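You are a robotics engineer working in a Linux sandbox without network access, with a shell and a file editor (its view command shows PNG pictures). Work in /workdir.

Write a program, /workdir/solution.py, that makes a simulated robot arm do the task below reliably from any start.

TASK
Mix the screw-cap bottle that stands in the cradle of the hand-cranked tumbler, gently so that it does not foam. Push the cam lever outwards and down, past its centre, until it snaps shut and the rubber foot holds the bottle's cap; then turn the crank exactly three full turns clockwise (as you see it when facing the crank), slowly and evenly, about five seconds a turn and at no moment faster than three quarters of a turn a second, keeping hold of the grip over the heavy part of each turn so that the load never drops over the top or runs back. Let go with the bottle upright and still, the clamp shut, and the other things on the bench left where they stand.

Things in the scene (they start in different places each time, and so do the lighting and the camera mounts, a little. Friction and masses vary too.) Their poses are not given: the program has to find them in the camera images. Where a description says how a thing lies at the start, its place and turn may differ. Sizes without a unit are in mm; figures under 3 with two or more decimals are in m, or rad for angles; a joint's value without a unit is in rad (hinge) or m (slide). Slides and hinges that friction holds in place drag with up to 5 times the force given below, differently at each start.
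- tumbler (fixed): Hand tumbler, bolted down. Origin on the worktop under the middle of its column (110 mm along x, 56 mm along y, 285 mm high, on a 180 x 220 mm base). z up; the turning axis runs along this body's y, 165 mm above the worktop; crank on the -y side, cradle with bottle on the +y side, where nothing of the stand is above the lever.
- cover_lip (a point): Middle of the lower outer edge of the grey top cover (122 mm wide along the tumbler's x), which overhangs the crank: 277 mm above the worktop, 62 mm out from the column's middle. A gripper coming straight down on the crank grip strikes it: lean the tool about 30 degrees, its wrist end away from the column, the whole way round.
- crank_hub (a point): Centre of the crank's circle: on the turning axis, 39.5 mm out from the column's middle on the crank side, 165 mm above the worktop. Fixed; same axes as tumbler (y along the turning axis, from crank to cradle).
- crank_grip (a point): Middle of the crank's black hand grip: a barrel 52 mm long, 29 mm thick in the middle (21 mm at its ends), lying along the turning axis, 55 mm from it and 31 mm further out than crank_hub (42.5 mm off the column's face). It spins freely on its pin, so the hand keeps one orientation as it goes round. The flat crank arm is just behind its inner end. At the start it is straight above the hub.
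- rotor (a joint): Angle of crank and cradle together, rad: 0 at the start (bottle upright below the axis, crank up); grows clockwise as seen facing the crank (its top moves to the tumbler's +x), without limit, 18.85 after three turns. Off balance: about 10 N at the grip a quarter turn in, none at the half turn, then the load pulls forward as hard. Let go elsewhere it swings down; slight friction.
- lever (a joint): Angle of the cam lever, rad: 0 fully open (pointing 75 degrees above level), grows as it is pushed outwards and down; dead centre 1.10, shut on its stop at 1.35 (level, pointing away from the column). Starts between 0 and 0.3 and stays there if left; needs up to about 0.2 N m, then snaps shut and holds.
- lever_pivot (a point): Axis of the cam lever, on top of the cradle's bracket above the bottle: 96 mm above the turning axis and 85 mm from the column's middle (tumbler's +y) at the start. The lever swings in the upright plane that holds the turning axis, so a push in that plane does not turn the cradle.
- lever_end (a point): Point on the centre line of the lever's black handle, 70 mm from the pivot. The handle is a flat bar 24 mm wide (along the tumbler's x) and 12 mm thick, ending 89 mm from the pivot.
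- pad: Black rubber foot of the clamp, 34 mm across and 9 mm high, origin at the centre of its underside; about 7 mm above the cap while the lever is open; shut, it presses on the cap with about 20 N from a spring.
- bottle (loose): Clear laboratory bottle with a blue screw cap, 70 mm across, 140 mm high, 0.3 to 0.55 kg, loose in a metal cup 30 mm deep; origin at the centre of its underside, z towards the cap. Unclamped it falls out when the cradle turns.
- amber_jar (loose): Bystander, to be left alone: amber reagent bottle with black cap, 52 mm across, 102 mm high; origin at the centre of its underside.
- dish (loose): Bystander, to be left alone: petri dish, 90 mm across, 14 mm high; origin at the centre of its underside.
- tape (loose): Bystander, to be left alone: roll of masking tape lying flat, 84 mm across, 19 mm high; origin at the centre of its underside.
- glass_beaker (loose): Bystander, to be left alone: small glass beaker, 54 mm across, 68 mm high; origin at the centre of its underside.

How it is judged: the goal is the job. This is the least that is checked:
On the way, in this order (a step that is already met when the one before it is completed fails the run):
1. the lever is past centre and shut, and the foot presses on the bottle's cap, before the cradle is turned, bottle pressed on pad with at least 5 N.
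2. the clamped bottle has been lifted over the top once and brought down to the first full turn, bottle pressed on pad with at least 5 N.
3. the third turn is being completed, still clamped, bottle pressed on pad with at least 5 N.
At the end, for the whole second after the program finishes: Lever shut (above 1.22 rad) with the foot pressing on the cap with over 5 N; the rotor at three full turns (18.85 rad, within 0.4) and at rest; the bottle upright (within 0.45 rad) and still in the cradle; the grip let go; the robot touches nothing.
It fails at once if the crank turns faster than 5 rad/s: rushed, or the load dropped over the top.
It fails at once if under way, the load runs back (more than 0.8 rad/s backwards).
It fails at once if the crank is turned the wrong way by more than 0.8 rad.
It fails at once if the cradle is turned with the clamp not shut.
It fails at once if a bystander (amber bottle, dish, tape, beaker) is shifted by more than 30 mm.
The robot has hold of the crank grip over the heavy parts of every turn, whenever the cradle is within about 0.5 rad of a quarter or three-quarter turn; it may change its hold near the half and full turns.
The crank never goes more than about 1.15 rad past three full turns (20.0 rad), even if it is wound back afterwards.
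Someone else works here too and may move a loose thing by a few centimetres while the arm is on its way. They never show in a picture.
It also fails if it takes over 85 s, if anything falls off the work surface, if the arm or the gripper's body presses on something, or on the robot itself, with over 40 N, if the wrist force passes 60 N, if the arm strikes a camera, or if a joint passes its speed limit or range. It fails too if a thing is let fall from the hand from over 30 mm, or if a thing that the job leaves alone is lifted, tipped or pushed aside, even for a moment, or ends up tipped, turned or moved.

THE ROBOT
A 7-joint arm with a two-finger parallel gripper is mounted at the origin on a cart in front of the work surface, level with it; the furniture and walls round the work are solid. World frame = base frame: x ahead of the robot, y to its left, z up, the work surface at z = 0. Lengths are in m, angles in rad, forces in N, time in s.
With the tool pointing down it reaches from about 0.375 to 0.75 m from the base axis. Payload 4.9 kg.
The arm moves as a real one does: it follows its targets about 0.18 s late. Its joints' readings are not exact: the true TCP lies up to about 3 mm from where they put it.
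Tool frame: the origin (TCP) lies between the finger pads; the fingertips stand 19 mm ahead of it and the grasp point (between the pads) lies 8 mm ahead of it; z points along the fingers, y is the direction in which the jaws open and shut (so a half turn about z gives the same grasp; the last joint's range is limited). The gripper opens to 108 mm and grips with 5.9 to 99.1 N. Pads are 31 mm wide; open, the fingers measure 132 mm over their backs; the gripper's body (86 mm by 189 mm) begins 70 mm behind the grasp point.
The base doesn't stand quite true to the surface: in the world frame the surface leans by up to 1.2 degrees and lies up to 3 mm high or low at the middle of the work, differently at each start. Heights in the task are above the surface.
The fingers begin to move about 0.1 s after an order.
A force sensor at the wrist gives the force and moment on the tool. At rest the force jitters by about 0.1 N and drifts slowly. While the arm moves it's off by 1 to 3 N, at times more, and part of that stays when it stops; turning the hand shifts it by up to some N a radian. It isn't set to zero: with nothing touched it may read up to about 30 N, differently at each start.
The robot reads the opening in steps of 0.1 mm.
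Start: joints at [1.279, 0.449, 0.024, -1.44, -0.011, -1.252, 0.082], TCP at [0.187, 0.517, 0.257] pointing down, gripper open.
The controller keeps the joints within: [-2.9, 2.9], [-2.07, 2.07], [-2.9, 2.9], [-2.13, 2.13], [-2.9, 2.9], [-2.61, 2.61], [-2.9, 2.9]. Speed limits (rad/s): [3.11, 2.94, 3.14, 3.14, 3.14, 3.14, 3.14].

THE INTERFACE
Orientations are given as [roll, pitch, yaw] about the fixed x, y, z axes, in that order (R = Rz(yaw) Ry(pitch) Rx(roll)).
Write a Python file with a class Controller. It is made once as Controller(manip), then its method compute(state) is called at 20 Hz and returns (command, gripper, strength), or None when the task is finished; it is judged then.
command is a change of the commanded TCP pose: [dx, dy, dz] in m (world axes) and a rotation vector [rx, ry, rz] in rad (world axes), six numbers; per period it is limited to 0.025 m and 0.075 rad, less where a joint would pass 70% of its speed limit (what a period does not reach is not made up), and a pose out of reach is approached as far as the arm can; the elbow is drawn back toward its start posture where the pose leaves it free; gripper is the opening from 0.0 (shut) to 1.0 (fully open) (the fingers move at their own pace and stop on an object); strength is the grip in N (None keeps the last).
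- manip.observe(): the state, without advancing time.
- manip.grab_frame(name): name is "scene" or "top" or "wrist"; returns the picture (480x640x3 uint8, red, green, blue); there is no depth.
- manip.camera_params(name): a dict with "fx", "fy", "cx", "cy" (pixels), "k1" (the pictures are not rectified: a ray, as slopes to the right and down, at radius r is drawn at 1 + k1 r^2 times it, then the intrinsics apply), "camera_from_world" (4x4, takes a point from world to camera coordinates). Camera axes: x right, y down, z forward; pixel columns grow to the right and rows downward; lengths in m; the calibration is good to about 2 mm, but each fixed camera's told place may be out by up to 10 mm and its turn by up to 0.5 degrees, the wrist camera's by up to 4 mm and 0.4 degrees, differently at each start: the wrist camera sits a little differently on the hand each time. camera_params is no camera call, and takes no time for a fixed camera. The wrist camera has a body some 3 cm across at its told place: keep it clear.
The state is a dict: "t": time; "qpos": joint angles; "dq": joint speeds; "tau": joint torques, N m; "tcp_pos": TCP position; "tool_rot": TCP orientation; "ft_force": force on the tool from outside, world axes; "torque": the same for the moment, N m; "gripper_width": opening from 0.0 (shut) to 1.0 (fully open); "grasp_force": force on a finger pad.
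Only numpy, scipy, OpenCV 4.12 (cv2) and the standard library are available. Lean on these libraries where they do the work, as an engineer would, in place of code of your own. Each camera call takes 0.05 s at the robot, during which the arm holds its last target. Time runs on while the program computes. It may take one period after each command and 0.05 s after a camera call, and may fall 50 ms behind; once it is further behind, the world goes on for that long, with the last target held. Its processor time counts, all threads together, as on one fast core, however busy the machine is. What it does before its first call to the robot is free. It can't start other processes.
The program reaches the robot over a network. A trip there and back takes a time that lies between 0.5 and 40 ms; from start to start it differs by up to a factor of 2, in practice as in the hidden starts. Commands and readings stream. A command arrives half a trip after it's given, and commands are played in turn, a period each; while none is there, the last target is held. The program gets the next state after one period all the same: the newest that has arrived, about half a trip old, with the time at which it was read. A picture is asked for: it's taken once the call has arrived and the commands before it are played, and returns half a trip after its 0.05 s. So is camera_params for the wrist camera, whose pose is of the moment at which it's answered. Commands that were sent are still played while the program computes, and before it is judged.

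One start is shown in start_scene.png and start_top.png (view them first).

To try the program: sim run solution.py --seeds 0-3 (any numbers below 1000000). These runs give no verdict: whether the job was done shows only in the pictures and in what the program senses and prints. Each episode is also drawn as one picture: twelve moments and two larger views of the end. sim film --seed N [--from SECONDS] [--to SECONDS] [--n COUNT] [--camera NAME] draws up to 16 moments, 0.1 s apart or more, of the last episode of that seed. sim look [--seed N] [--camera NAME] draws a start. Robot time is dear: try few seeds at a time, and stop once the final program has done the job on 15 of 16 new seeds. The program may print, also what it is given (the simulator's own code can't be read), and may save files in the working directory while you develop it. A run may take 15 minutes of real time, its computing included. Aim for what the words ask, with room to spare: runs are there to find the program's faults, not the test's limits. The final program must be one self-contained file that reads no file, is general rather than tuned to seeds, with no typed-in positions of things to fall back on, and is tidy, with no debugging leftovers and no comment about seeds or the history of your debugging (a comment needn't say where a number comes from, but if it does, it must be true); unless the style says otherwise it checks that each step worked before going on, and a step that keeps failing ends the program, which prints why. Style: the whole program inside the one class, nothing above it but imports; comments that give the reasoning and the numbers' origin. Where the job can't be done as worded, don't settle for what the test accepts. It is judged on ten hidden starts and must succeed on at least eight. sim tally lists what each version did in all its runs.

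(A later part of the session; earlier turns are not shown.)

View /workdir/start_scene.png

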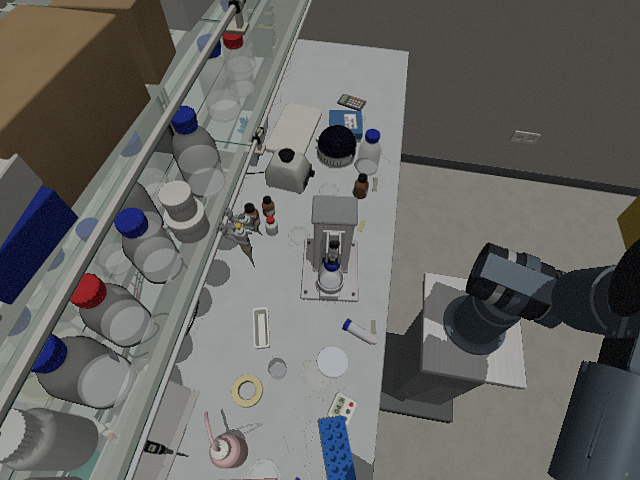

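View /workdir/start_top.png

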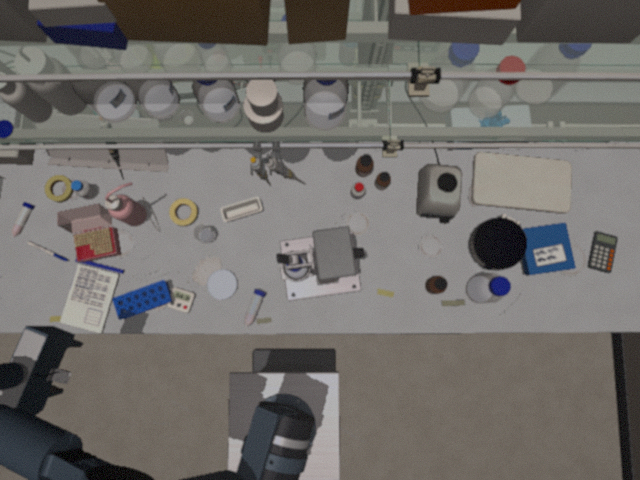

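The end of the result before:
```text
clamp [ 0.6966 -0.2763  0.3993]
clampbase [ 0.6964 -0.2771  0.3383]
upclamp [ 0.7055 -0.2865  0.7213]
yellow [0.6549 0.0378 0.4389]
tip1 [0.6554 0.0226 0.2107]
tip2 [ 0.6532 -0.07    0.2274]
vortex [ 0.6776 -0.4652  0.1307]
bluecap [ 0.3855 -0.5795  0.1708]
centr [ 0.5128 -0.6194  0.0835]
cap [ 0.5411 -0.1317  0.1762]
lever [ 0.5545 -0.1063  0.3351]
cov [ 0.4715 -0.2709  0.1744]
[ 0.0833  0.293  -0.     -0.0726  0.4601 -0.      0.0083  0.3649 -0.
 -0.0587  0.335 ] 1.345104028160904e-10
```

```bash
cd /workdir; cat > vis.py <<'E'
import numpy as np, cv2
from scipy.spatial.transform import Rotation
from scipy.ndimage import map_coordinates
class V:
    GRIP = np.array([0.0, -0.0705, 0.220])
    PIVOT = np.array([0.0, 0.085, 0.261])
    CAP = np.array([0.0, 0.085, 0.175])
    LEVER_OPEN = np.radians(75)
    @staticmethod
    def project(cam, pts):
        T = cam["camera_from_world"]
        c = pts @ T[:3, :3].T + T[:3, 3]
        s = c[..., :2] / c[..., 2:]
        s = s * (1 + cam["k1"] * (s ** 2).sum(-1, keepdims=True))
        return s * [cam["fx"], cam["fy"]] + [cam["cx"], cam["cy"]]
    @staticmethod
    def at_height(cam, px, z):
        K = np.array([[cam["fx"], 0, cam["cx"]], [0, cam["fy"], cam["cy"]], [0, 0, 1]])
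        s = cv2.undistortPoints(np.array([[px]], float), K, np.array([cam["k1"], 0, 0, 0]))[0, 0]
        T = np.linalg.inv(cam["camera_from_world"])
        d = T[:3, :3] @ np.r_[s, 1]
        return T[:3, 3] + d * (z - T[2, 3]) / d[2]
    def lever_point(self, angle, r, up=0.0, side=0.0):
        e = self.LEVER_OPEN - angle
        r, up, side = np.broadcast_arrays(r, up, side)
        return self.PIVOT + np.stack([side, r*np.cos(e) - up*np.sin(e), r*np.sin(e) + up*np.cos(e)], -1)
    def blue_caps(self, img, cam):
        r, g, b = cv2.split(cv2.GaussianBlur(img, (0, 0), 1).astype(np.float32))
        mask = (b - np.maximum(r, g) > 0.2 * b + 8).astype(np.uint8)
        n, _, stats, mid = cv2.connectedComponentsWithStats(mask)
        return [self.at_height(cam, mid[i], self.CAP[2]) for i in range(1, n) if stats[i, 4] >= 20]
    def coarse(self, views):
        caps = [c for c in self.blue_caps(*views["scene"]) if 0.3 < np.hypot(*c[:2]) < 0.8 and c[0]>0.2]
        def rim(x, y0, y1, z):
            c = np.array([[-x, y0, z], [x, y0, z], [x, y1, z], [-x, y1, z]])
            return np.linspace(c, np.roll(c, -1, 0), 12)[1:-1].reshape(-1, 3), np.tile(np.roll(c, -1, 0) - c, (10, 1))
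        rims = [rim(0.061, -0.062, 0.030, 0.290), rim(0.090, -0.095, 0.125, 0.008)]
        pts, along = (np.vstack(a) for a in zip(*rims))
        yaws = np.radians(np.arange(-180, 180, 3))
        turn = Rotation.from_euler("z", yaws).as_matrix()
        maps = {}
        for name, (img, cam) in views.items():
            g = np.log(cv2.GaussianBlur(img, (0, 0), 1).max(2) + 10.0).astype(np.float32)
            gx, gy = cv2.Sobel(g, -1, 1, 0, scale=1/8), cv2.Sobel(g, -1, 0, 1, scale=1/8)
            m = np.hypot(gx, gy) + 0.02
            dark = cv2.morphologyEx(g, cv2.MORPH_BLACKHAT, np.ones((17, 17)))
            maps[name] = cv2.dilate(np.minimum(dark, 1), np.ones((3, 3))), gx / m, gy / m
        shifts = np.mgrid[-10:11, -10:11].reshape(2, -1).T
        out = []
        for cap in caps:
            total, place = 0, 0
            for name, (img, cam) in views.items():
                px = lambda p: self.project(cam, cap + (p - self.CAP) @ turn.transpose(0, 2, 1))
                def read(m, u):
                    i = np.rint(u).astype(np.int32) @ [1, m.shape[1]]
                    return m.take(i[..., None] + shifts @ [1, m.shape[1]], mode="clip")
                dark, gx, gy = maps[name]
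                u = px(pts); t = px(pts + 0.01 * along) - u
                t = (t / np.linalg.norm(t, axis=-1, keepdims=True)).astype(np.float32)
                edge = np.abs(read(gx, u) * t[..., 1:] - read(gy, u) * t[..., :1]).mean(1)
                black = read(dark, px(self.lever_point(np.array([0.0, 0.15, 0.3]), np.full(3,0.072)))).max(1)
                if name == "top":
                    black = np.minimum(black, read(dark, px(self.GRIP[None] - [0, 0.018, 0]))[:, 0])
                score = edge + 0.3 * black
                total = total + score.max(1)
                if name == "top": best = shifts[score.argmax(1)]
            k = total.argmax()
            cam = views["top"][1]
            top = self.at_height(cam, self.project(cam, cap) + best[k], cap[2])
            far = np.abs((yaws-yaws[k]+np.pi)%(2*np.pi)-np.pi)>0.4
            out.append((total[k], (top + cap) / 2 - turn[k] @ self.CAP, yaws[k], top-cap, total[far].max()))
        out.sort(key=lambda o: -o[0])
        return out
if __name__=='__main__':
    import pickle,time
    np.set_printoptions(precision=3,suppress=True)
    T=[]
    for s in range(20):
        f={n:(i,c) for n,i,c in pickle.load(open(f'fixed/f{s}.pkl','rb'))}
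        t=time.time();v=V();o=v.coarse(f);t=time.time()-t
        R=Rotation.from_euler('z',o[0][2]).as_matrix()
        print(s,len(o),'%.2f %.2f %.2f'%(o[0][0],o[0][4],o[1][0]),o[0][1],round(np.degrees(o[0][2])),o[0][3],'lev',o[0][1]+R@[0,.145,0],'%.1fs'%t)
        im=cv2.resize(f['top'][0][...,::-1],None,fx=2,fy=2)
        c=np.array([[-.061,-.062,.29],[.061,-.062,.29],[.061,.03,.29],[-.061,.03,.29]])
        cv2.polylines(im,[np.int32(v.project(f['top'][1],c@R.T+o[0][1])*2+.5)],True,(0,255,0))
        T.append(im[360:660,520:920])
    cv2.imwrite('a.png',np.vstack([np.hstack(T[i:i+5]) for i in range(0,20,5)]))
E
python3 vis.py
```

View /workdir/a.png

```text
0 5 1.83 1.17 1.04 [ 0.526 -0.212  0.   ] -12 [ 0.016 -0.005  0.   ] lev [ 0.556 -0.07   0.   ] 2.3s
1 6 1.87 1.12 1.06 [ 0.477 -0.155 -0.   ] -21 [-0.013  0.006 -0.   ] lev [ 0.529 -0.019 -0.   ] 0.7s
2 8 1.84 1.14 1.20 [ 0.482 -0.148  0.   ] -18 [ 0.016 -0.02   0.   ] lev [ 0.527 -0.01   0.   ] 0.8s
3 5 1.91 1.19 1.07 [ 0.501 -0.197  0.   ] -18 [ 0.003 -0.014  0.   ] lev [ 0.546 -0.06   0.   ] 1.1s
4 5 1.87 1.07 0.99 [ 0.502 -0.11   0.   ] -3 [-0.002  0.008  0.   ] lev [0.51  0.035 0.   ] 0.6s
5 6 1.93 1.37 1.36 [ 0.472 -0.248  0.   ] -36 [-0.005  0.     0.   ] lev [ 0.557 -0.131  0.   ] 0.8s
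6 5 1.74 1.06 0.95 [ 0.452 -0.285  0.   ] -6 [-0.005 -0.008  0.   ] lev [ 0.467 -0.141  0.   ] 2.1s
7 5 1.90 1.26 1.00 [ 0.404 -0.276  0.   ] -51 [ 0.016 -0.014  0.   ] lev [ 0.517 -0.185  0.   ] 0.8s
8 5 1.94 1.05 1.07 [ 0.439 -0.126  0.   ] -9 [-0.003 -0.008  0.   ] lev [0.462 0.017 0.   ] 0.6s
9 5 1.86 1.19 1.10 [ 0.469 -0.21   0.   ] -6 [ 0.016 -0.008  0.   ] lev [ 0.484 -0.066  0.   ] 0.6s
10 5 1.85 1.10 0.99 [ 0.418 -0.312  0.   ] -15 [ 0.002 -0.008  0.   ] lev [ 0.456 -0.172  0.   ] 0.5s
11 5 1.78 1.32 1.08 [ 0.426 -0.261  0.   ] -51 [-0.005  0.005  0.   ] lev [ 0.539 -0.17   0.   ] 0.6s
12 4 0.98 0.98 0.84 [ 0.464 -0.543  0.   ] 111 [-0.006  0.006  0.   ] lev [ 0.329 -0.595  0.   ] 0.5s
13 6 1.85 1.04 1.21 [ 0.433 -0.155  0.   ] -12 [ 0.019 -0.003  0.   ] lev [ 0.463 -0.013  0.   ] 0.8s
14 5 1.79 1.07 0.99 [ 0.443 -0.161  0.   ] -18 [ 0.016 -0.003 -0.   ] lev [ 0.488 -0.023  0.   ] 0.6s
15 6 1.90 1.25 1.05 [ 0.502 -0.231  0.   ] -15 [ 0.005 -0.003  0.   ] lev [ 0.539 -0.091  0.   ] 0.7s
16 6 1.92 1.13 1.13 [ 0.456 -0.177  0.   ] -12 [-0.    -0.027 -0.   ] lev [ 0.486 -0.035  0.   ] 0.7s
17 6 1.82 1.06 1.00 [ 0.419 -0.291  0.   ] -9 [-0.019 -0.005  0.   ] lev [ 0.441 -0.148  0.   ] 0.6s
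18 6 1.86 1.17 1.00 [ 0.486 -0.168  0.   ] -30 [ 0.011 -0.006  0.   ] lev [ 0.559 -0.042  0.   ] 0.6s
19 5 1.90 1.29 1.11 [ 0.471 -0.241  0.   ] -51 [0.019 0.002 0.   ] lev [ 0.584 -0.15   0.   ] 0.5s
```

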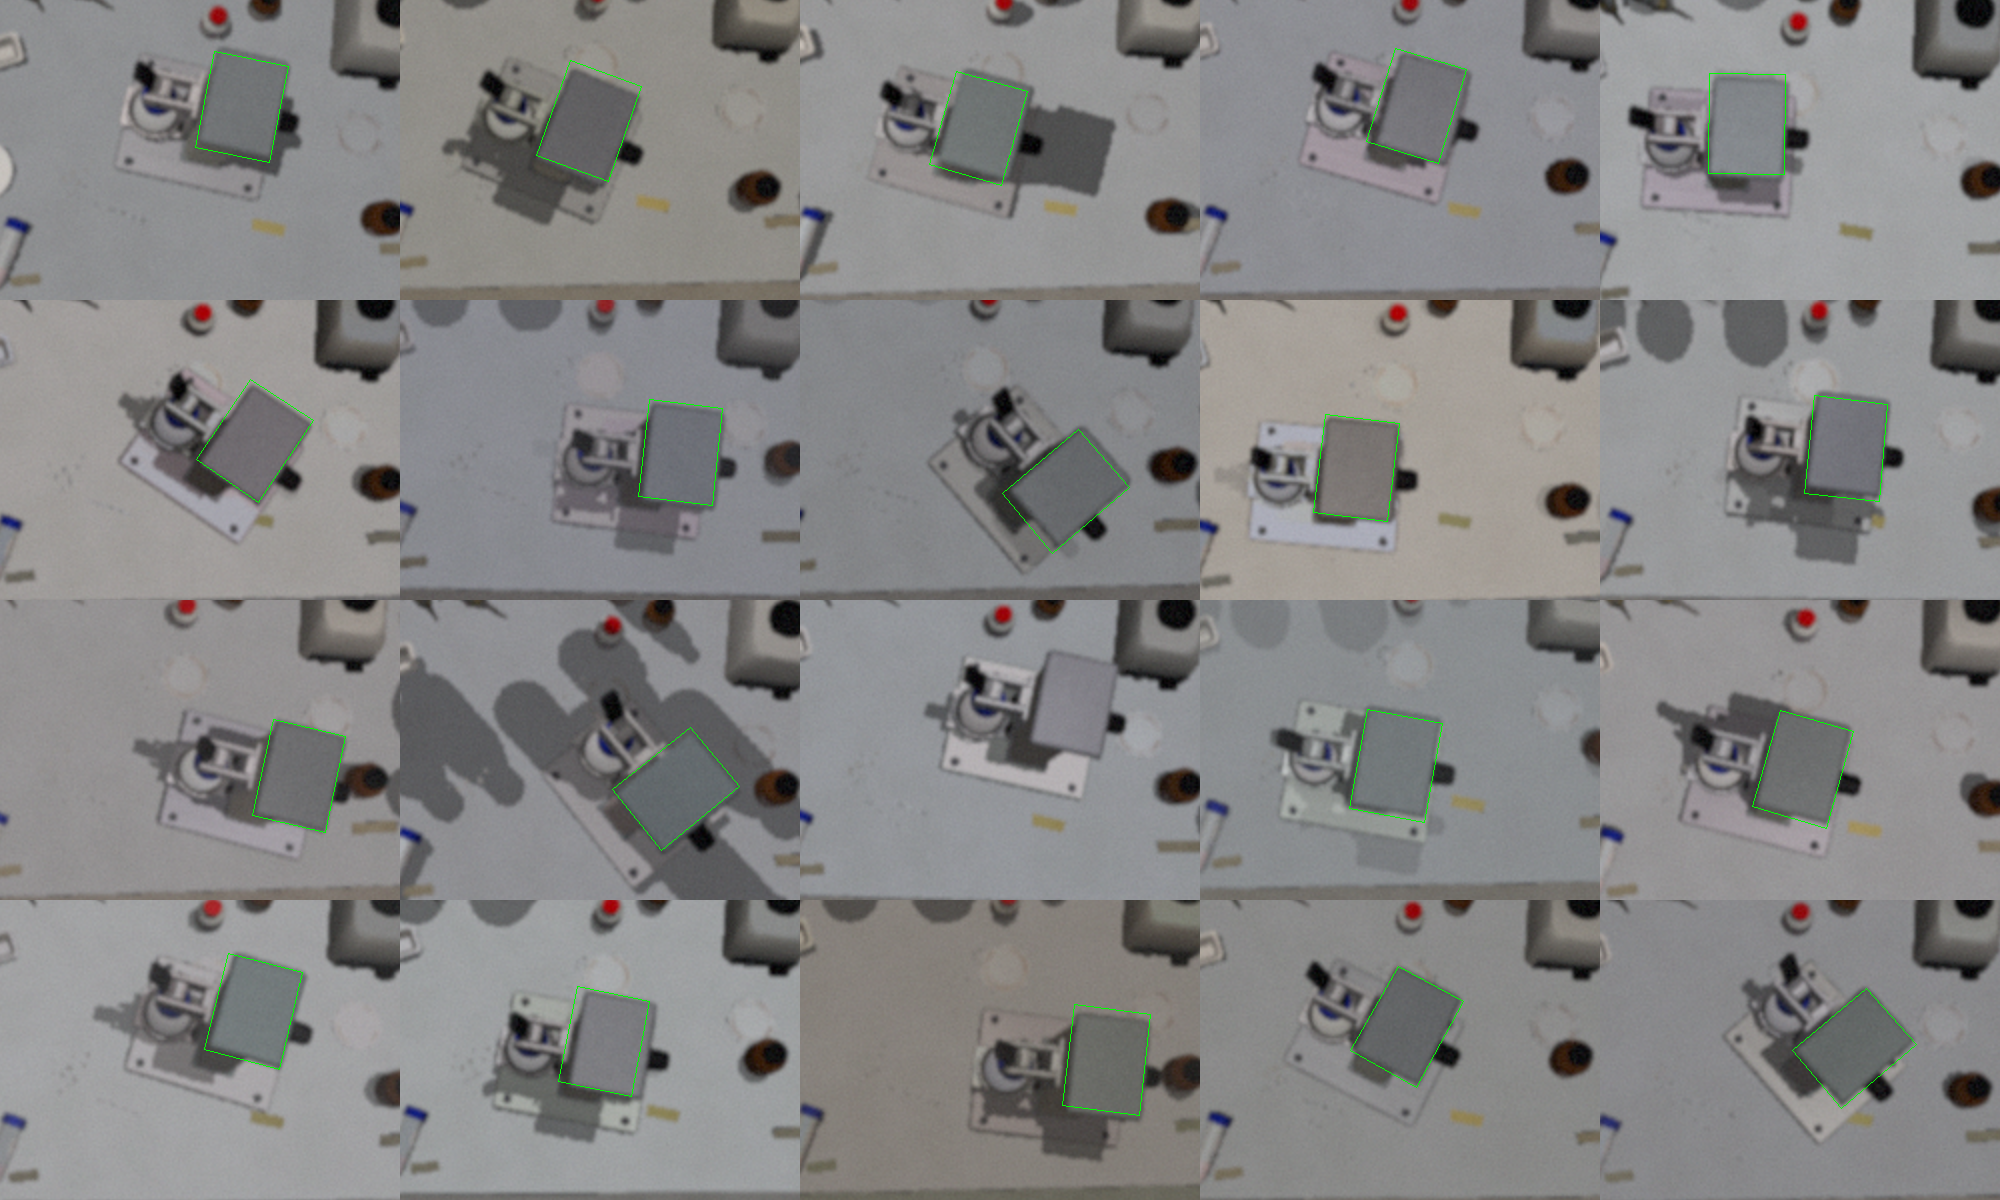

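```bash
cd /workdir; python3 -c "
import pickle,cv2,numpy as np
from vis import V
T=[]
for s in (12,13,6,17):
  f=pickle.load(open(f'fixed/f{s}.pkl','rb'))
  print(np.round(V().blue_caps(*f[1][1:]),3))
  T.append(cv2.resize(f[1][1][130:330,240:400,::-1],None,fx=3,fy=3))
cv2.imwrite('a.png',np.hstack(T))"
```

View /workdir/a.png

```text
[[ 0.496 -0.647  0.175]
 [ 1.086 -0.578  0.175]
 [ 0.388 -0.577  0.175]
 [ 1.065 -0.489  0.175]
 [ 1.32   0.041  0.175]
 [ 1.062 -0.074  0.175]
 [ 0.387  0.13   0.175]
 [ 1.081  0.338  0.175]
 [ 0.367  0.42   0.175]
 [ 0.443  0.488  0.175]]
[[ 1.105 -0.986  0.175]
 [ 1.075 -0.539  0.175]
 [ 0.491 -0.632  0.175]
 [ 0.387 -0.572  0.175]
 [ 0.507 -0.552  0.175]
 [ 1.338  0.018  0.175]
 [ 1.068 -0.076  0.175]
 [ 0.441 -0.07   0.175]
 [ 0.385  0.129  0.175]
 [ 1.098  0.335  0.175]
 [ 0.366  0.416  0.175]
 [ 0.441  0.486  0.175]]
[[ 1.104 -0.958  0.175]
 [ 1.072 -0.522  0.175]
 [ 0.518 -0.641  0.175]
 [ 0.403 -0.577  0.175]
 [ 1.321  0.057  0.175]
 [ 1.066 -0.068  0.175]
 [ 0.464 -0.196  0.175]
 [ 0.397  0.129  0.175]
 [ 1.087  0.337  0.175]
 [ 0.374  0.422  0.175]
 [ 0.453  0.499  0.175]]
[[ 1.123 -0.965  0.175]
 [ 1.092 -0.525  0.175]
 [ 0.539 -0.632  0.175]
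 [ 0.455 -0.609  0.175]
 [ 0.4   -0.564  0.175]
 [ 1.366  0.053  0.175]
 [ 1.084 -0.065  0.175]
 [ 0.441 -0.205  0.175]
 [ 0.391  0.128  0.175]
 [ 1.116  0.349  0.175]
 [ 0.369  0.419  0.175]
 [ 0.447  0.495  0.175]]
```

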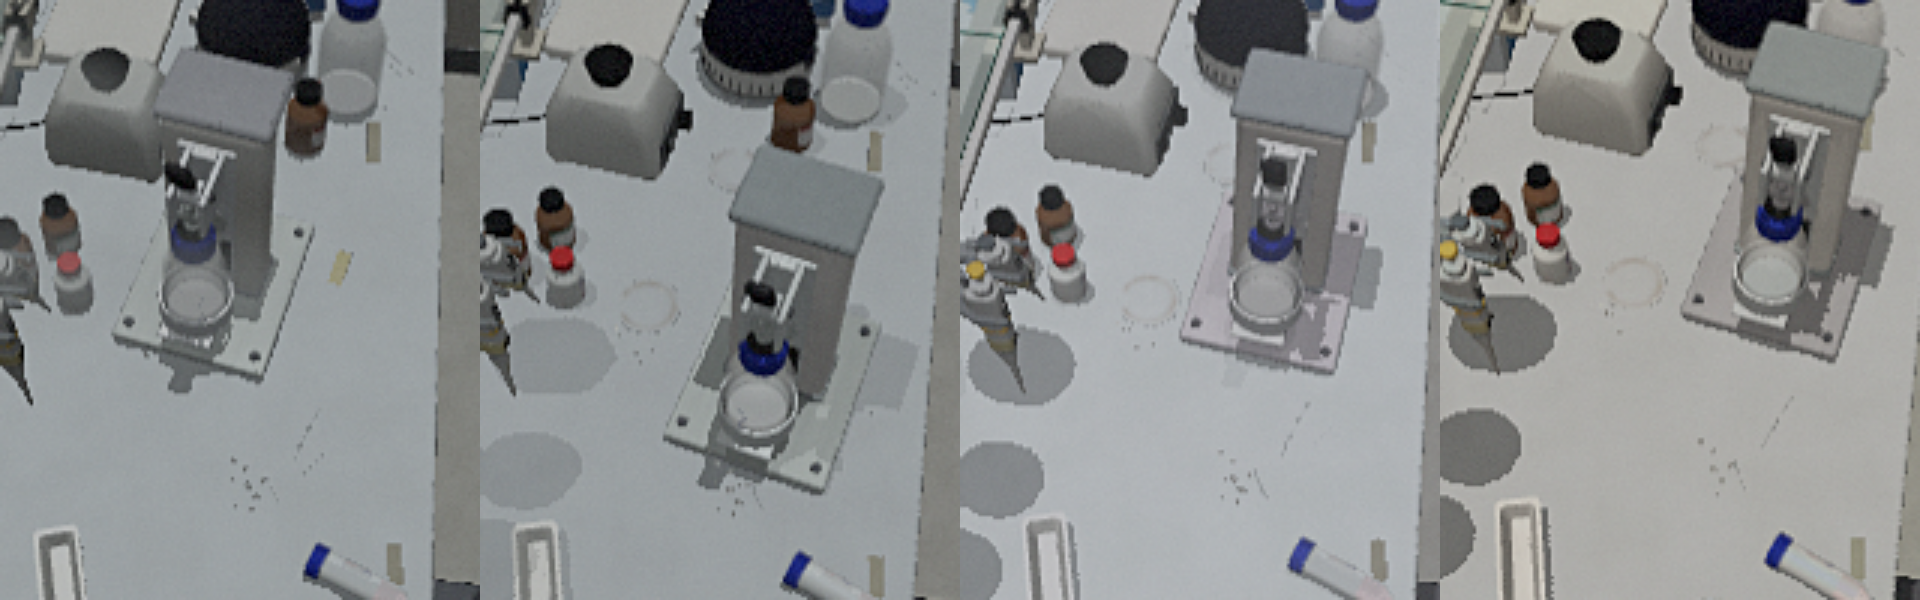

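```bash
cd /workdir; cat > ik.py <<'E'
import numpy as np, itertools
from scipy.spatial.transform import Rotation as Ro
np.set_printoptions(precision=2,suppress=True)
sg=[1,1,1,-1,1,-1,1]
off=np.array([[0,0,0],[0,.0833,.293],[0,0,0],[0,-.0726,.4601],[0,0,0],[0,.0083,.3649],[0,-.0587,.335]])
def rot(i,a):
    c,s=np.cos(a),np.sin(a)
    return np.array([[c,0,s],[0,1,0],[-s,0,c]]) if i%2 else np.array([[c,-s,0],[s,c,0],[0,0,1]])
def fk(q):
    R=np.eye(3);p=np.zeros(3);P=[];A=[]
    for i in range(7):
        p=p+R@off[i]; P.append(p);A.append(sg[i]*R[:,1 if i%2 else 2]); R=R@rot(i,q[i]*sg[i])
    P=np.array(P);A=np.array(A)
    return p,R@rot(0,np.pi),np.vstack([np.cross(A,p-P).T,A.T]),P
q0=np.array([1.279,.449,.024,-1.44,-.011,-1.252,.082])
def ik(q,p,R):
    for _ in range(60):
        a,b,J,P=fk(q); e=np.r_[p-a,Ro.from_matrix(R@b.T).as_rotvec()]
        Ji=J.T@np.linalg.inv(J@J.T+1e-4*np.eye(6)); d=Ji@e+(np.eye(7)-Ji@J)@(q0-q)*.2
        q=q+d*min(1,.2/np.abs(d).max())
    return q,np.abs(e).max()
if __name__=='__main__':
  print(ik(q0,np.array([.45,-.05,.43]),Ro.from_euler('xyz',[np.pi,0,-1.7]).as_matrix()))
  for r,az,d in itertools.product((.45,.57),(-12,-37),(-27,0,27)):
    o=r*np.array([np.cos(np.radians(az)),np.sin(np.radians(az)),0]);T=Ro.from_euler('z',az+d,degrees=True)
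    R=(T*Ro.from_euler('xyz',[180,36,-90],degrees=True)).as_matrix()
    q=np.array([0,.25,-.28,-1.27,.07,-1.63,1.6]);Q=[]
    for p in ([0,.03,.42],[0,.14,.29],[0,-.02,.40],[0,-.145,.32],[0,-.075,.226],[.055,-.075,.171],[0,-.075,.116],[-.055,-.075,.171]):
        q,e=ik(q,o+T.apply(p),R);Q.append(q)
    Q=np.array(Q);print(r,az,d,Q.min(0),Q.max(0))
E
python3 ik.py
```

```text
(array([ 0.43,  0.39, -0.72, -1.19,  0.25, -1.65,  1.47]), np.float64(5.0162819124455194e-05))
0.45 -12 -27 [-0.4   0.28 -0.76 -1.98  0.82 -1.59  0.63] [ 0.2   0.68 -0.57 -1.44  1.1  -1.15  1.53]
0.45 -12 0 [-0.55  0.4  -0.56 -1.67  0.71 -1.83  0.53] [ 0.12  0.79 -0.39 -1.22  0.86 -1.37  1.17]
0.45 -12 27 [-0.56  0.48 -0.52 -1.54  0.52 -2.04  0.4 ] [ 0.1   0.89 -0.17 -0.83  0.71 -1.54  0.86]
0.45 -37 -27 [-0.81  0.31 -0.83 -1.97  0.85 -1.61  0.61] [-0.2   0.72 -0.64 -1.43  1.13 -1.18  1.51]
0.45 -37 0 [-0.95  0.43 -0.65 -1.66  0.74 -1.85  0.5 ] [-0.27  0.81 -0.46 -1.21  0.9  -1.4   1.15]
0.45 -37 27 [-0.97  0.52 -0.6  -1.52  0.55 -2.05  0.37] [-0.29  0.91 -0.23 -0.82  0.74 -1.57  0.84]
0.57 -12 -27 [-0.45  0.46 -0.56 -1.72  0.83 -1.55  0.9 ] [ 0.    0.76 -0.41 -1.16  1.06 -1.17  1.64]
0.57 -12 0 [-0.62  0.58 -0.38 -1.37  0.68 -1.85  0.77] [-0.06  0.9  -0.18 -0.88  0.83 -1.42  1.36]
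0.57 -12 27 [-0.73  0.65 -0.3  -1.19 -0.22 -2.29  0.65] [-0.08  1.08  0.97 -0.3   0.69 -1.7   1.19]
0.57 -37 -27 [-0.85  0.48 -0.63 -1.71  0.87 -1.58  0.88] [-0.4   0.79 -0.47 -1.15  1.1  -1.21  1.62]
0.57 -37 0 [-1.04  0.59 -0.44 -1.35  0.71 -1.86  0.75] [-0.46  0.92 -0.24 -0.86  0.87 -1.45  1.34]
0.57 -37 27 [-1.15  0.68 -0.37 -1.17 -0.21 -2.3   0.63] [-0.48  1.09  0.95 -0.27  0.73 -1.71  1.19]
```

```bash
cd /workdir; cat > solution.py <<'E'
import cv2
import numpy as np
from scipy.ndimage import map_coordinates
from scipy.optimize import least_squares
from scipy.spatial.transform import Rotation


class Controller:
    """Shuts the tumbler's clamp and turns its crank three times.

    The fixed cameras find the tumbler to a centimetre or two. The wrist camera then fits the
    outlines of the two parts to be touched, both black: lever handle and crank grip. The shut
    fingertips push the lever along its arc; the jaws take the grip round its circle, whose
    centre is corrected from the wrist force on the way.

    The steps are generators that yield one command a period. Units are m, rad, N and s, and
    points are in the tumbler's frame unless they are called world.
    """

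    class Failure(Exception):
        """A step did not work, and trying again did not help or is not safe."""

    DT = 0.05

    # From the task's description.
    HUB = np.array([0.0, -0.0705, 0.165])     # centre of the circle the grip's middle runs on
    CRANK = 0.055
    GRIP_THICKNESS = 0.029
    PIVOT = np.array([0.0, 0.085, 0.261])
    LEVER_OPEN = np.radians(75)               # above level, at lever angle 0
    LEVER_SHUT = 1.35
    TURNS, TURN_TIME = 3, 5.0
    JAWS = 0.108
    TIP_AHEAD, GRASP_AHEAD, PAD_WIDTH = 0.019, 0.008, 0.031

    # Opposite corners of cover and base, and the handle's inner end. What the description does
    # not give of these was measured in wrist pictures.
    COVER = np.array([[-0.061, -0.062, 0.277], [0.061, 0.030, 0.295]])
    BASE = np.array([[-0.090, -0.095, 0.0], [0.090, 0.125, 0.012]])
    HANDLE_START = 0.044

    # One orientation serves lever and crank: jaws along the tumbler's x, camera underneath,
    # wrist leaning to the crank side. The gripper's body would pass the cover by 6 mm at a lean
    # of 30 degrees and does so by 15 mm at 36; its lowest corner then stays some 35 mm above
    # the tallest bystander, wherever that may be moved to.
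    LEAN = np.radians(36)
    WORK_TOOL = Rotation.from_euler("xyz", [np.pi, LEAN, -np.pi / 2])
    DOWN_TOOL = Rotation.from_euler("x", np.pi)
    AHEAD = WORK_TOOL.apply([0, 0, 1])
    TRAVEL_HEIGHT = 0.41                      # fingertips 40 mm above the open lever

    def __init__(self, manip):
        self.manip = manip
        self.state = None
        self.opening, self.strength = 1.0, 20.0
        self.pos, self.rot = None, None       # commanded TCP pose, world
        self.origin, self.axes = None, None   # tumbler's pose, world
        self.mount = np.zeros(6)              # wrist camera's error: shift and turn, own axes
        self.views = []
        self.steps = self.job()

    def compute(self, state):
        self.state = state
        try:
            return next(self.steps, None)
        except self.Failure as why:
            print(f"Stopped at {state['t']:.1f} s: {why}")
            return None

    def job(self):
        self.sync()
        self.find_tumbler()
        lever = yield from self.survey()
        yield from self.shut_clamp(lever)
        yield from self.take_grip()
        yield from self.turn_crank()
        yield from self.let_go()
        print(f"Done at {self.state['t']:.1f} s.")

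    # ---- Geometry ----

    def world(self, points):
        return self.origin + self.axes.apply(points)

    def on_lever(self, local, angle):
        """Places points given as (sideways, along the lever, above it) from the pivot."""
        return self.PIVOT + Rotation.from_euler("x", self.LEVER_OPEN - angle).apply(local)

    def on_crank(self, local, angle):
        """Places points given from the grip's middle."""
        return self.HUB + self.CRANK * np.array([np.sin(angle), 0, np.cos(angle)]) + local

    def part(self, name):
        """A part's placing function and points whose convex hull is its shape."""
        if name == "grip":
            y, a = np.meshgrid(np.linspace(-1, 1, 9), np.linspace(0, 2 * np.pi, 24, False))
            r = 0.0145 - 0.004 * y ** 2
            return self.on_crank, np.c_[(r * np.cos(a)).ravel(), 0.026 * y.ravel(),
                                        (r * np.sin(a)).ravel()]
        # A bar with rounded edges: the hull of a small ball in each corner.
        r = 0.004
        low = np.array([-0.012, self.HANDLE_START, -0.006]) + r
        high = np.array([0.012, 0.089, 0.006]) - r
        rays = np.mgrid[-1:1:4j, -1:1:4j, -1:1:4j].reshape(3, -1).T
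        rays = np.vstack([rays * [1, 1, 1], rays * [1, 1, 0.01], rays * [1, 0.01, 1],
                          rays * [0.01, 1, 1]])
        return self.on_lever, np.where(rays > 0, high, low) + r * self.unit(rays)

    @staticmethod
    def corners(box):
        return np.stack(np.meshgrid(*box.T), -1).reshape(-1, 3)

    @staticmethod
    def unit(vectors):
        return vectors / np.linalg.norm(vectors, axis=-1, keepdims=True)

    @staticmethod
    def project(camera, points, error=None):
        """Pixels of world points; error is a shift and a turn of the camera off its told pose."""
        pose = camera["camera_from_world"]
        seen = points @ pose[:3, :3].T + pose[:3, 3]
        if error is not None:
            seen = Rotation.from_rotvec(error[3:]).apply(seen) + error[:3]
        slope = seen[..., :2] / seen[..., 2:]
        slope = slope * (1 + camera["k1"] * (slope ** 2).sum(-1, keepdims=True))
        return slope * [camera["fx"], camera["fy"]] + [camera["cx"], camera["cy"]]

    @staticmethod
    def unproject(camera, pixel, height):
        """The world point at the given height that is drawn at a pixel."""
        matrix = np.array([[camera["fx"], 0, camera["cx"]], [0, camera["fy"], camera["cy"]],
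                           [0, 0, 1]])
        slope = cv2.undistortPoints(np.array([[pixel]], float), matrix,
                                    np.array([camera["k1"], 0, 0, 0]))[0, 0]
        pose = np.linalg.inv(camera["camera_from_world"])
        ray = pose[:3, :3] @ np.r_[slope, 1]
        return pose[:3, 3] + ray * (height - pose[2, 3]) / ray[2]

    # ---- Seeing ----

    def picture(self, name):
        """Log brightness and its gradient, which depend little on how strong the light is."""
        image = cv2.GaussianBlur(self.manip.grab_frame(name), (0, 0), 1)
        light = np.log(image.max(2).astype(np.float32) + 10)
        return {"camera": self.manip.camera_params(name), "light": light,
                "gx": cv2.Sobel(light, -1, 1, 0, scale=1 / 8),
                "gy": cv2.Sobel(light, -1, 0, 1, scale=1 / 8)}

    def fixed_picture(self, name):
        """Adds maps of edge direction (faint edges count too) and of small black things."""
        view = self.picture(name)
        size = np.hypot(view["gx"], view["gy"]) + 0.02
        dark = cv2.morphologyEx(view["light"], cv2.MORPH_BLACKHAT, np.ones((17, 17)))
        return dict(view, gx=view["gx"] / size, gy=view["gy"] / size, sees_grip=name == "top",
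                    dark=cv2.dilate(np.minimum(dark, 1), np.ones((3, 3))))

    def match_tumbler(self, view, around, yaws, reach, step):
        """For each yaw, the best score and world origin within reach pixels of a world point.

        The score (0 to 1.3) counts the rims of cover and base, and black where lever and grip
        should be; the latter tells the tumbler from other boxes, and its front from its back.
        """
        camera, width = view["camera"], view["light"].shape[1]
        turns = Rotation.from_euler("z", yaws).as_matrix().transpose(0, 2, 1)
        shifts = np.mgrid[-reach:reach + 1:step, -reach:reach + 1:step].reshape(2, -1).T

        def pixels(points):
            return self.project(camera, around + points @ turns)

        def read(layer, at):
            index = np.rint(at).astype(int) @ [1, width]
            return view[layer].take(index[..., None] + shifts @ [1, width], mode="clip")

        rim, along = [], []
        for (x0, y0, _), (x1, y1, top) in (self.COVER, self.BASE):
            z = top - 0.004                   # the edges are rounded
            start = np.array([[x0, y0, z], [x1, y0, z], [x1, y1, z], [x0, y1, z]])
            end = np.roll(start, -1, 0)
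            rim.extend(np.linspace(start, end, 8)[1:-1])
            along.extend([end - start] * 6)
        rim, along = np.vstack(rim), np.vstack(along)
        at = pixels(rim)
        tangent = self.unit(pixels(rim + 0.01 * along) - at).astype(np.float32)
        edges = np.abs(read("gx", at) * tangent[..., 1:] - read("gy", at) * tangent[..., :1])
        handle = np.array([self.on_lever([0, 0.070, 0], a) for a in (0.0, 0.15, 0.3)])
        black = read("dark", pixels(handle)).max(1)
        if view["sees_grip"]:                 # its outer end, which the cover leaves free
            black = np.minimum(black, read("dark", pixels(self.on_crank([[0, -0.018, 0]], 0)))[:, 0])
        score = edges.mean(1) + 0.3 * black
        best = self.project(camera, around + [0, 0, 0.2]) + shifts[score.argmax(1)]
        return score.max(1), lambda k: self.unproject(camera, best[k], 0.2) * [1, 1, 0]

    def find_tumbler(self):
        """Searches all the bench in reach from above; both cameras judge the best places."""
        tiles = [np.array([x, y, 0]) for x in np.arange(0.36, 0.75, 0.1)
                 for y in np.arange(-0.6, 0.61, 0.1) if np.hypot(x, y) < 0.78]
        yaws = np.radians(np.arange(-180, 180, 8))
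        for _ in range(3):
            top, scene = self.fixed_picture("top"), self.fixed_picture("scene")
            places = []
            for tile in tiles:
                score, origin = self.match_tumbler(top, tile, yaws, 21, 3)
                k = score.argmax()
                places.append((score[k], origin(k), yaws[k]))
            found = []
            for _, place, yaw in sorted(places, key=lambda p: -p[0])[:8]:
                near = yaw + np.radians(np.arange(-12, 13, 2))
                # 12 px cover the 30 mm or so by which the two calibrations can disagree.
                (a, by_top), (b, by_scene) = (self.match_tumbler(view, place, near, 12, 1)
                                              for view in (top, scene))
                k = (a + b).argmax()
                found.append((a[k] + b[k], (by_top(k) + by_scene(k)) / 2, near[k]))
            score, self.origin, yaw = max(found, key=lambda f: f[0])
            self.axes = Rotation.from_euler("z", yaw)
            if score > 1.4:                   # the tumbler scores about 1.8, clutter about 1.1
                return
        raise self.Failure("the tumbler is not to be found in the fixed cameras' pictures")

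    def outline(self, view, name, angle):
        """The part's visible outline as expected: points on the part, pixels, outward normals."""
        place, cloud = self.part(name)

        def pixels(points):
            return self.project(view["camera"], self.world(points), self.mount)

        ring = cloud[cv2.convexHull(pixels(place(cloud, angle)).astype(np.float32),
                                    returnPoints=False).ravel()]
        ring = np.vstack([ring, ring[:1]])
        drawn = pixels(place(ring, angle))
        length = np.r_[0, np.cumsum(np.linalg.norm(np.diff(drawn, axis=0), axis=1))]
        even = np.linspace(0, length[-1], 60, False)
        local = np.column_stack([np.interp(even, length, c) for c in ring.T])
        at = pixels(place(local, angle))
        normal = self.unit(np.roll(at, -1, 0) - np.roll(at, 1, 0))[:, ::-1] * [1, -1]
        normal *= np.sign(((at - at.mean(0)) * normal).sum())
        # The hand fills the picture below row 260, but for a gap between the open fingers.
        u, v = at.T
        free = (u > 5) & (u < 635) & (v > 5) & (v < np.where((u > 275) & (u < 440), 315, 250))
        if name == "grip":
            cover = cv2.convexHull(pixels(self.corners(self.COVER)).astype(np.float32))
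            free &= [cv2.pointPolygonTest(cover, tuple(p), True) < -4 for p in at]
        return local[free], at[free], normal[free]

    @staticmethod
    def rise(view, at, normal):
        """How fast the picture brightens along the normals."""
        gx, gy = (map_coordinates(view[g], [at[..., 1], at[..., 0]], order=1) for g in ("gx", "gy"))
        return gx * normal[..., 0] + gy * normal[..., 1]

    def match_part(self, view, name, angle, reach):
        """Slides the outline to where it best rings something dark, then finds each edge point.

        Returns the points on the part, their measured pixels and normals, and the share found.
        """
        local, at, normal = self.outline(view, name, angle)
        if len(at) < 12:
            return local[:0], at[:0], normal[:0], 0.0
        shifts = np.mgrid[-reach:reach + 1, -reach:reach + 1].reshape(2, -1).T
        score = np.clip(self.rise(view, at + shifts[:, None], normal), -0.1, 0.2).mean(1)
        tried = at + shifts[score.argmax()] + np.linspace(-3, 3, 25)[:, None, None] * normal
        rise = self.rise(view, tried, normal)
        k = rise.argmax(0)
        # On a log scale an edge is steepest on its dark side, so the true place is taken as
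        # that of the steepest rise in plain brightness.
        light = np.exp(map_coordinates(view["light"], [tried[..., 1], tried[..., 0]], order=1))
        k = (rise * light).argmax(0)
        good = (rise.max(0) > 0.06) & (k > 0) & (k < len(tried) - 1)
        return local[good], tried[k, np.arange(len(k))][good], normal[good], good.mean()

    def fit(self, lever, reach):
        """Fits tumbler, lever angle and camera mount to all survey views; returns the angle."""
        for reach in (reach, 4, 2):
            edges = [(view, name, *self.match_part(view, name, angle, reach))
                     for view in self.views
                     for name, angle in (("lever", view.get("lever", lever)), ("grip", 0.0))
                     if name in view["parts"]]

            def misfit(x):
                axes = Rotation.from_euler("xyz", x[3:6])
                out = []
                for view, name, local, at, normal, _ in edges:
                    points = (self.on_crank(local, 0.0) if name == "grip"
                              else self.on_lever(local, view.get("lever", x[6])))
                    off = self.project(view["camera"], x[:3] + axes.apply(points), x[7:]) - at
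                    # The points of one outline err together, so each is trusted to 3 px only;
                    # arctan keeps a point on a wrong edge from pulling hard.
                    out.append(np.arctan((off * normal).sum(1) / 2) * 2 / 3)
                # Spreads that go with the stated limits on worktop, lever and camera mount.
                return np.concatenate(out + [x[2:5] / [0.003, 0.01, 0.01], (x[6:7] - 0.15) / 0.15,
                                             x[7:10] / 0.002, x[10:] / 0.004])

            start = np.r_[self.origin, self.axes.as_euler("xyz"), lever, self.mount]
            x = least_squares(misfit, start, x_scale="jac", max_nfev=25).x
            self.origin, self.axes = x[:3], Rotation.from_euler("xyz", x[3:6])
            lever, self.mount = x[6], x[7:]
        return lever

    def measure(self, view, name, angles):
        """The joint angle at which the part's outline fits a view best, and the share found."""
        def score(angle):
            _, at, normal = self.outline(view, name, angle)
            return np.clip(self.rise(view, at, normal), -0.1, 0.2).sum()

        angle = max(angles, key=score)
        return angle, self.match_part(view, name, angle, 3)[3]

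    # ---- Moving ----

    def sync(self):
        self.pos = np.array(self.state["tcp_pos"])
        self.rot = Rotation.from_euler("xyz", self.state["tool_rot"])

    def command(self, pos, rot):
        change = np.r_[pos - self.pos, (rot * self.rot.inv()).as_rotvec()]
        self.pos, self.rot = pos, rot
        return change, self.opening, self.strength

    def wait(self, seconds):
        for _ in range(round(seconds / self.DT)):
            yield self.command(self.pos, self.rot)

    def force(self):
        return np.array(self.state["ft_force"])

    def ease(self, seconds):
        """Shares of the way, one a period, that start and stop smoothly."""
        n = int(np.ceil(seconds / self.DT))
        return (1 - np.cos(np.pi * np.arange(1, n + 1) / n)) / 2

    def glide(self, pos, rot, speed):
        """A straight move to a world pose, given up if the hand meets something."""
        start, start_rot, zero = self.pos, self.rot, self.force()
        turn = (rot * start_rot.inv()).as_rotvec()
        for share in self.ease(max(np.linalg.norm(pos - start) / speed,
                                   np.linalg.norm(turn) / 0.7, 0.4)):
            if np.linalg.norm(self.force() - zero) > 20:   # far above the sensor's wander
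                yield self.command(self.pos + 0.015 * self.unit(start - pos), self.rot)
                yield from self.wait(0.4)
                raise self.Failure("the hand met something on its way")
            yield self.command(start + share * (pos - start),
                               Rotation.from_rotvec(share * turn) * start_rot)

    def go(self, point, tool=WORK_TOOL, speed=0.15):
        """Moves the TCP to a point, lets the arm catch up, and checks that it is there."""
        pos, rot = self.world(point), self.axes * tool
        for _ in range(3):
            yield from self.glide(pos, rot, speed)
            yield from self.wait(0.55)        # three times the arm's lag
            off = (Rotation.from_euler("xyz", self.state["tool_rot"]) * rot.inv()).magnitude()
            if np.linalg.norm(self.state["tcp_pos"] - pos) < 0.003 and off < 0.02:
                return
            self.sync()                       # what a period did not reach was not made up
        raise self.Failure(f"the arm does not reach {np.round(pos, 3)}")

    def set_jaws(self, width, seconds):
        start = self.opening
        for self.opening in np.linspace(start, width / self.JAWS, round(seconds / self.DT)):
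            yield self.command(self.pos, self.rot)
        yield from self.wait(0.3)

    # ---- The steps ----

    def look(self, parts, lever, reach, **known):
        """Adds a wrist view to the fit and returns the lever angle, if the parts are seen in it."""
        for _ in range(3):
            before = self.origin, self.axes, self.mount
            view = dict(self.picture("wrist"), parts=parts, **known)
            self.views.append(view)
            fitted = self.fit(lever, reach)
            angles = {"lever": known.get("lever", fitted), "grip": 0.0}
            if all(self.match_part(view, name, angles[name], 1)[3] > 0.5 for name in parts):
                return fitted
            self.views.pop()
            self.origin, self.axes, self.mount = before
            reach += 8
        raise self.Failure(f"the wrist camera does not make out the {' and the '.join(parts)}")

    def survey(self):
        """Looks at the tumbler from above and from the crank side; returns the lever angle."""
        # Up first, then round the base at an even radius, clear of bench things and shelves.
        above = np.array([-0.085, 0.0, self.TRAVEL_HEIGHT])
        goal = self.world(above)
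        middle = self.unit(self.unit(self.pos[:2]) + self.unit(goal[:2])) * np.hypot(*goal[:2])
        halfway = Rotation.concatenate([self.rot, self.axes * self.DOWN_TOOL]).mean()
        yield from self.glide(np.r_[middle, goal[2]], halfway, 0.25)
        yield from self.go(above, self.DOWN_TOOL, 0.25)
        # A quarter turn of the hand between views tells the mount's error from the tumbler's place.
        lever = self.look(["lever", "grip"], 0.15, 30)
        yield from self.go(self.grasp_point() - 0.09 * self.AHEAD + [0, 0.03, 0.09])
        lever = self.look(["grip"], lever, 16)
        yield from self.go([0, 0.05, 0.39])
        return self.look(["lever"], lever, 12)

    def push_point(self, angle):
        """The TCP at which the shut fingertips just touch the handle's upper face."""
        # Whichever edge of the tip is nearer touches: 77 mm from the pivot at first, 55 at last.
        tilt = self.LEVER_OPEN - angle - self.LEAN
        tip = self.on_lever([0, 0.066, 0.006 + self.PAD_WIDTH / 2 * abs(np.sin(tilt))], angle)
        return tip - self.TIP_AHEAD * self.AHEAD

    def shut_clamp(self, lever):
        # The push ends between dead centre (1.10) and the stop: from there the lever snaps shut.
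        for end in (1.27, 1.33, 1.39):
            start = lever - 0.2               # 14 mm behind the handle
            self.opening = 0.0
            yield from self.go(self.push_point(start) - 0.04 * self.AHEAD)
            yield from self.go(self.push_point(start), speed=0.06)
            zero = self.force()
            for share in self.ease(3.5):
                if np.linalg.norm(self.force() - zero) > 15:   # the lever needs about 3 N
                    break
                yield self.command(self.world(self.push_point(start + share * (end - start))),
                                   self.rot)
            else:
                yield from self.wait(0.4)
            yield from self.glide(self.pos - self.axes.apply(0.03 * self.AHEAD), self.rot, 0.06)
            self.opening = 1.0
            yield from self.go([0, 0.08, 0.36])
            lever, seen = self.measure(self.picture("wrist"), "lever", np.arange(0, 1.5, 0.02))
            if seen < 0.5:
                raise self.Failure("the lever is not to be seen after the push")
            if lever > 1.22:
                return
        raise self.Failure(f"the lever does not shut: it stands at {lever:.2f} rad")

    def grasp_point(self):
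        # 2 mm outwards of the grip's middle, for room between fingertips and crank arm.
        return self.on_crank([0, -0.002, 0], 0.0) - self.GRASP_AHEAD * self.AHEAD

    def holding(self):
        return abs(self.state["gripper_width"] * self.JAWS - self.GRIP_THICKNESS) < 0.005

    def take_grip(self):
        back = 0.08 * self.AHEAD
        over = self.grasp_point() - back + [0, 0.02, 0.05]
        yield from self.glide(self.world(over), self.rot, 0.15)
        for _ in range(3):
            yield from self.go(self.grasp_point() - back)
            self.look(["grip"], 0.15, 6)
            self.opening = 0.055 / self.JAWS
            yield from self.go(self.grasp_point(), speed=0.06)
            self.zero = self.force()
            # Shut slowly, lest the first pad to touch knock the crank. Pad friction carries
            # the 10 N at the heavy parts; 60 N of grip do so down to a coefficient of 0.1.
            self.strength = 60.0
            yield from self.set_jaws(0.015, 1.5)
            if self.holding():
                return
            yield from self.set_jaws(0.055, 1.0)
            self.opening = 1.0
        raise self.Failure("the jaws do not get hold of the crank grip")

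    def turn_crank(self):
        """Leads the grip round at an even pace, giving way along the crank arm and the axis.

        The load acts along the circle only, so any other force means the path is off. That
        force shifts the centre, and more slowly the radius, until it is gone.
        """
        pace, ramp = 2 * np.pi / self.TURN_TIME, 0.8
        n, m = round(self.TURNS * self.TURN_TIME / self.DT), round(ramp / self.DT)
        angles = np.cumsum(np.convolve(np.full(n, pace * self.DT), np.full(m, 1 / m)))
        up, side, axis = self.axes.apply([[0, 0, 1], [1, 0, 0], [0, 1, 0]])
        radius, centre = self.CRANK, self.pos - self.CRANK * up
        give = 0.0003                         # m/s for each N
        for angle in np.r_[angles, np.full(10, angles[-1])]:
            force = self.force() - self.zero
            if not self.holding():
                raise self.Failure(f"the grip slipped from the jaws at {angle:.1f} rad")
            if np.linalg.norm(force) > 45:    # the jaws stay shut, so that the load cannot drop
                raise self.Failure(f"the crank jams at {angle:.1f} rad")
            arm = self.state["tcp_pos"] - centre
            outward = self.unit(arm - (arm @ axis) * axis)
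            centre = centre + give * self.DT * ((force @ outward) * outward
                                                + 0.5 * (force @ axis) * axis)
            radius += 0.25 * give * self.DT * (force @ outward)
            yield self.command(centre + radius * (np.sin(angle) * side + np.cos(angle) * up),
                               self.rot)

    def let_go(self):
        """Opens slowly, backs off, and checks that the crank stands upright and still."""
        yield from self.set_jaws(0.055, 1.5)
        yield from self.go(self.grasp_point() - 0.08 * self.AHEAD, speed=0.06)
        yield from self.set_jaws(self.JAWS, 0.5)
        readings = []
        for _ in range(12):
            angle, seen = self.measure(self.picture("wrist"), "grip", np.arange(-0.5, 0.5, 0.01))
            readings.append(angle if seen > 0.5 else np.nan)
            if len(readings) >= 3 and np.ptp(readings[-3:]) < 0.025 and abs(angle) < 0.2:
                return
            yield from self.wait(0.25)
        raise self.Failure("the crank is not seen to come to rest upright")
E
cat > devtail.py <<'E'


import pickle as _pk, os as _os, time as _tm
_Base = Controller
class Controller(_Base):
    def __init__(s, m):
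        s.raw=[]; s.log=[]; s.ev=[]
        class M:
            def grab_frame(_, n):
                im=m.grab_frame(n); s.raw.append([n,im,None,s.state['t']]); return im
            def camera_params(_, n):
                c=m.camera_params(n); s.raw[-1][2]=c; return c
        super().__init__(M())
    def pose(s): return (s.origin.copy(), s.axes.as_euler('xyz'), s.mount.copy())
    def look(s,*a,**k):
        r=super().look(*a,**k); v=s.views[-1]
        sh=[round(s.match_part(v,n,r if n=='lever' else 0.,1)[3],2) for n in v['parts']]
        print('look t%.1f'%s.state['t'],np.round(s.origin*1e3,1),np.round(s.axes.as_euler('xyz',True),1),'lev %.2f'%r,np.round(s.mount*1e3,1),sh)
        s.ev.append((len(s.raw)-1,v['parts'],r,s.pose())); return r
    def measure(s,v,n,a):
        r=super().measure(v,n,a); print('measure t%.1f'%s.state['t'],n,np.round(r,2)); s.ev.append((len(s.raw)-1,[n],r[0],s.pose(),'m')); return r
    def compute(s, st):
        r=super().compute(st)
        g=s.steps.gi_yieldfrom if s.steps.gi_frame else None
        s.log.append((st,s.pos.copy(),g.__name__ if g else ''))
        if r is None:
            k=len(_os.listdir('runs')); print('saved',k)
            _pk.dump((s.raw,s.log,s.ev,s.pose()),open('runs/r%d_%d.pkl'%(k,_tm.time_ns()%1000),'wb'))
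        return r
E
mkdir -p runs; cat > off.py <<'E'
import pickle,time,numpy as np,sys
from solution import Controller
np.set_printoptions(precision=3,suppress=True)
for s in range(20):
    f={n:(i,c) for n,i,c in pickle.load(open(f'fixed/f{s}.pkl','rb'))}
    class M:
        grab_frame=lambda _,n:f[n][0]
        camera_params=lambda _,n:f[n][1]
    c=Controller(M());t=time.process_time();c.find_tumbler();t=time.process_time()-t
    y=np.array([c.axes.as_euler('xyz')[2]])
    print(s,c.origin,np.degrees(y),[c.match_tumbler(c.fixed_picture(n),c.origin,y,12,1)[0] for n in f],'%.1f'%t)
E
python3 off.py
```

```text
0 [ 0.525 -0.215  0.   ] [-12.] [array([0.965], dtype=float32), array([0.887], dtype=float32)] 0.3
1 [ 0.476 -0.155  0.   ] [-22.] [array([0.914], dtype=float32), array([0.98], dtype=float32)] 0.3
2 [ 0.482 -0.148  0.   ] [-18.] [array([0.909], dtype=float32), array([0.916], dtype=float32)] 0.3
3 [ 0.502 -0.201  0.   ] [-20.] [array([0.919], dtype=float32), array([0.991], dtype=float32)] 0.3
4 [ 0.5   -0.116  0.   ] [-4.] [array([0.921], dtype=float32), array([0.955], dtype=float32)] 0.3
5 [ 0.472 -0.252  0.   ] [-36.] [array([0.953], dtype=float32), array([0.98], dtype=float32)] 0.3
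6 [ 0.454 -0.291  0.   ] [-4.] [array([0.879], dtype=float32), array([0.862], dtype=float32)] 0.3
7 [ 0.406 -0.278  0.   ] [-50.] [array([0.948], dtype=float32), array([0.951], dtype=float32)] 0.3
8 [ 0.442 -0.133  0.   ] [-8.] [array([0.98], dtype=float32), array([0.968], dtype=float32)] 0.3
9 [ 0.468 -0.213  0.   ] [-8.] [array([0.884], dtype=float32), array([0.966], dtype=float32)] 0.3
10 [ 0.418 -0.312  0.   ] [-18.] [array([0.888], dtype=float32), array([0.969], dtype=float32)] 0.3
11 [ 0.43  -0.266  0.   ] [-52.] [array([0.859], dtype=float32), array([0.945], dtype=float32)] 0.3
12 [ 0.518 -0.273  0.   ] [-14.] [array([0.928], dtype=float32), array([0.973], dtype=float32)] 0.3
13 [ 0.431 -0.157  0.   ] [-8.] [array([0.919], dtype=float32), array([0.944], dtype=float32)] 0.3
14 [ 0.449 -0.162  0.   ] [-16.] [array([0.88], dtype=float32), array([0.879], dtype=float32)] 0.3
15 [ 0.499 -0.231  0.   ] [-16.] [array([0.959], dtype=float32), array([0.953], dtype=float32)] 0.3
16 [ 0.456 -0.179  0.   ] [-14.] [array([0.946], dtype=float32), array([0.996], dtype=float32)] 0.3
17 [ 0.421 -0.292  0.   ] [-10.] [array([0.882], dtype=float32), array([0.933], dtype=float32)] 0.3
18 [ 0.487 -0.171  0.   ] [-30.] [array([0.891], dtype=float32), array([0.947], dtype=float32)] 0.3
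19 [ 0.47  -0.246  0.   ] [-54.] [array([0.926], dtype=float32), array([0.962], dtype=float32)] 0.3
```

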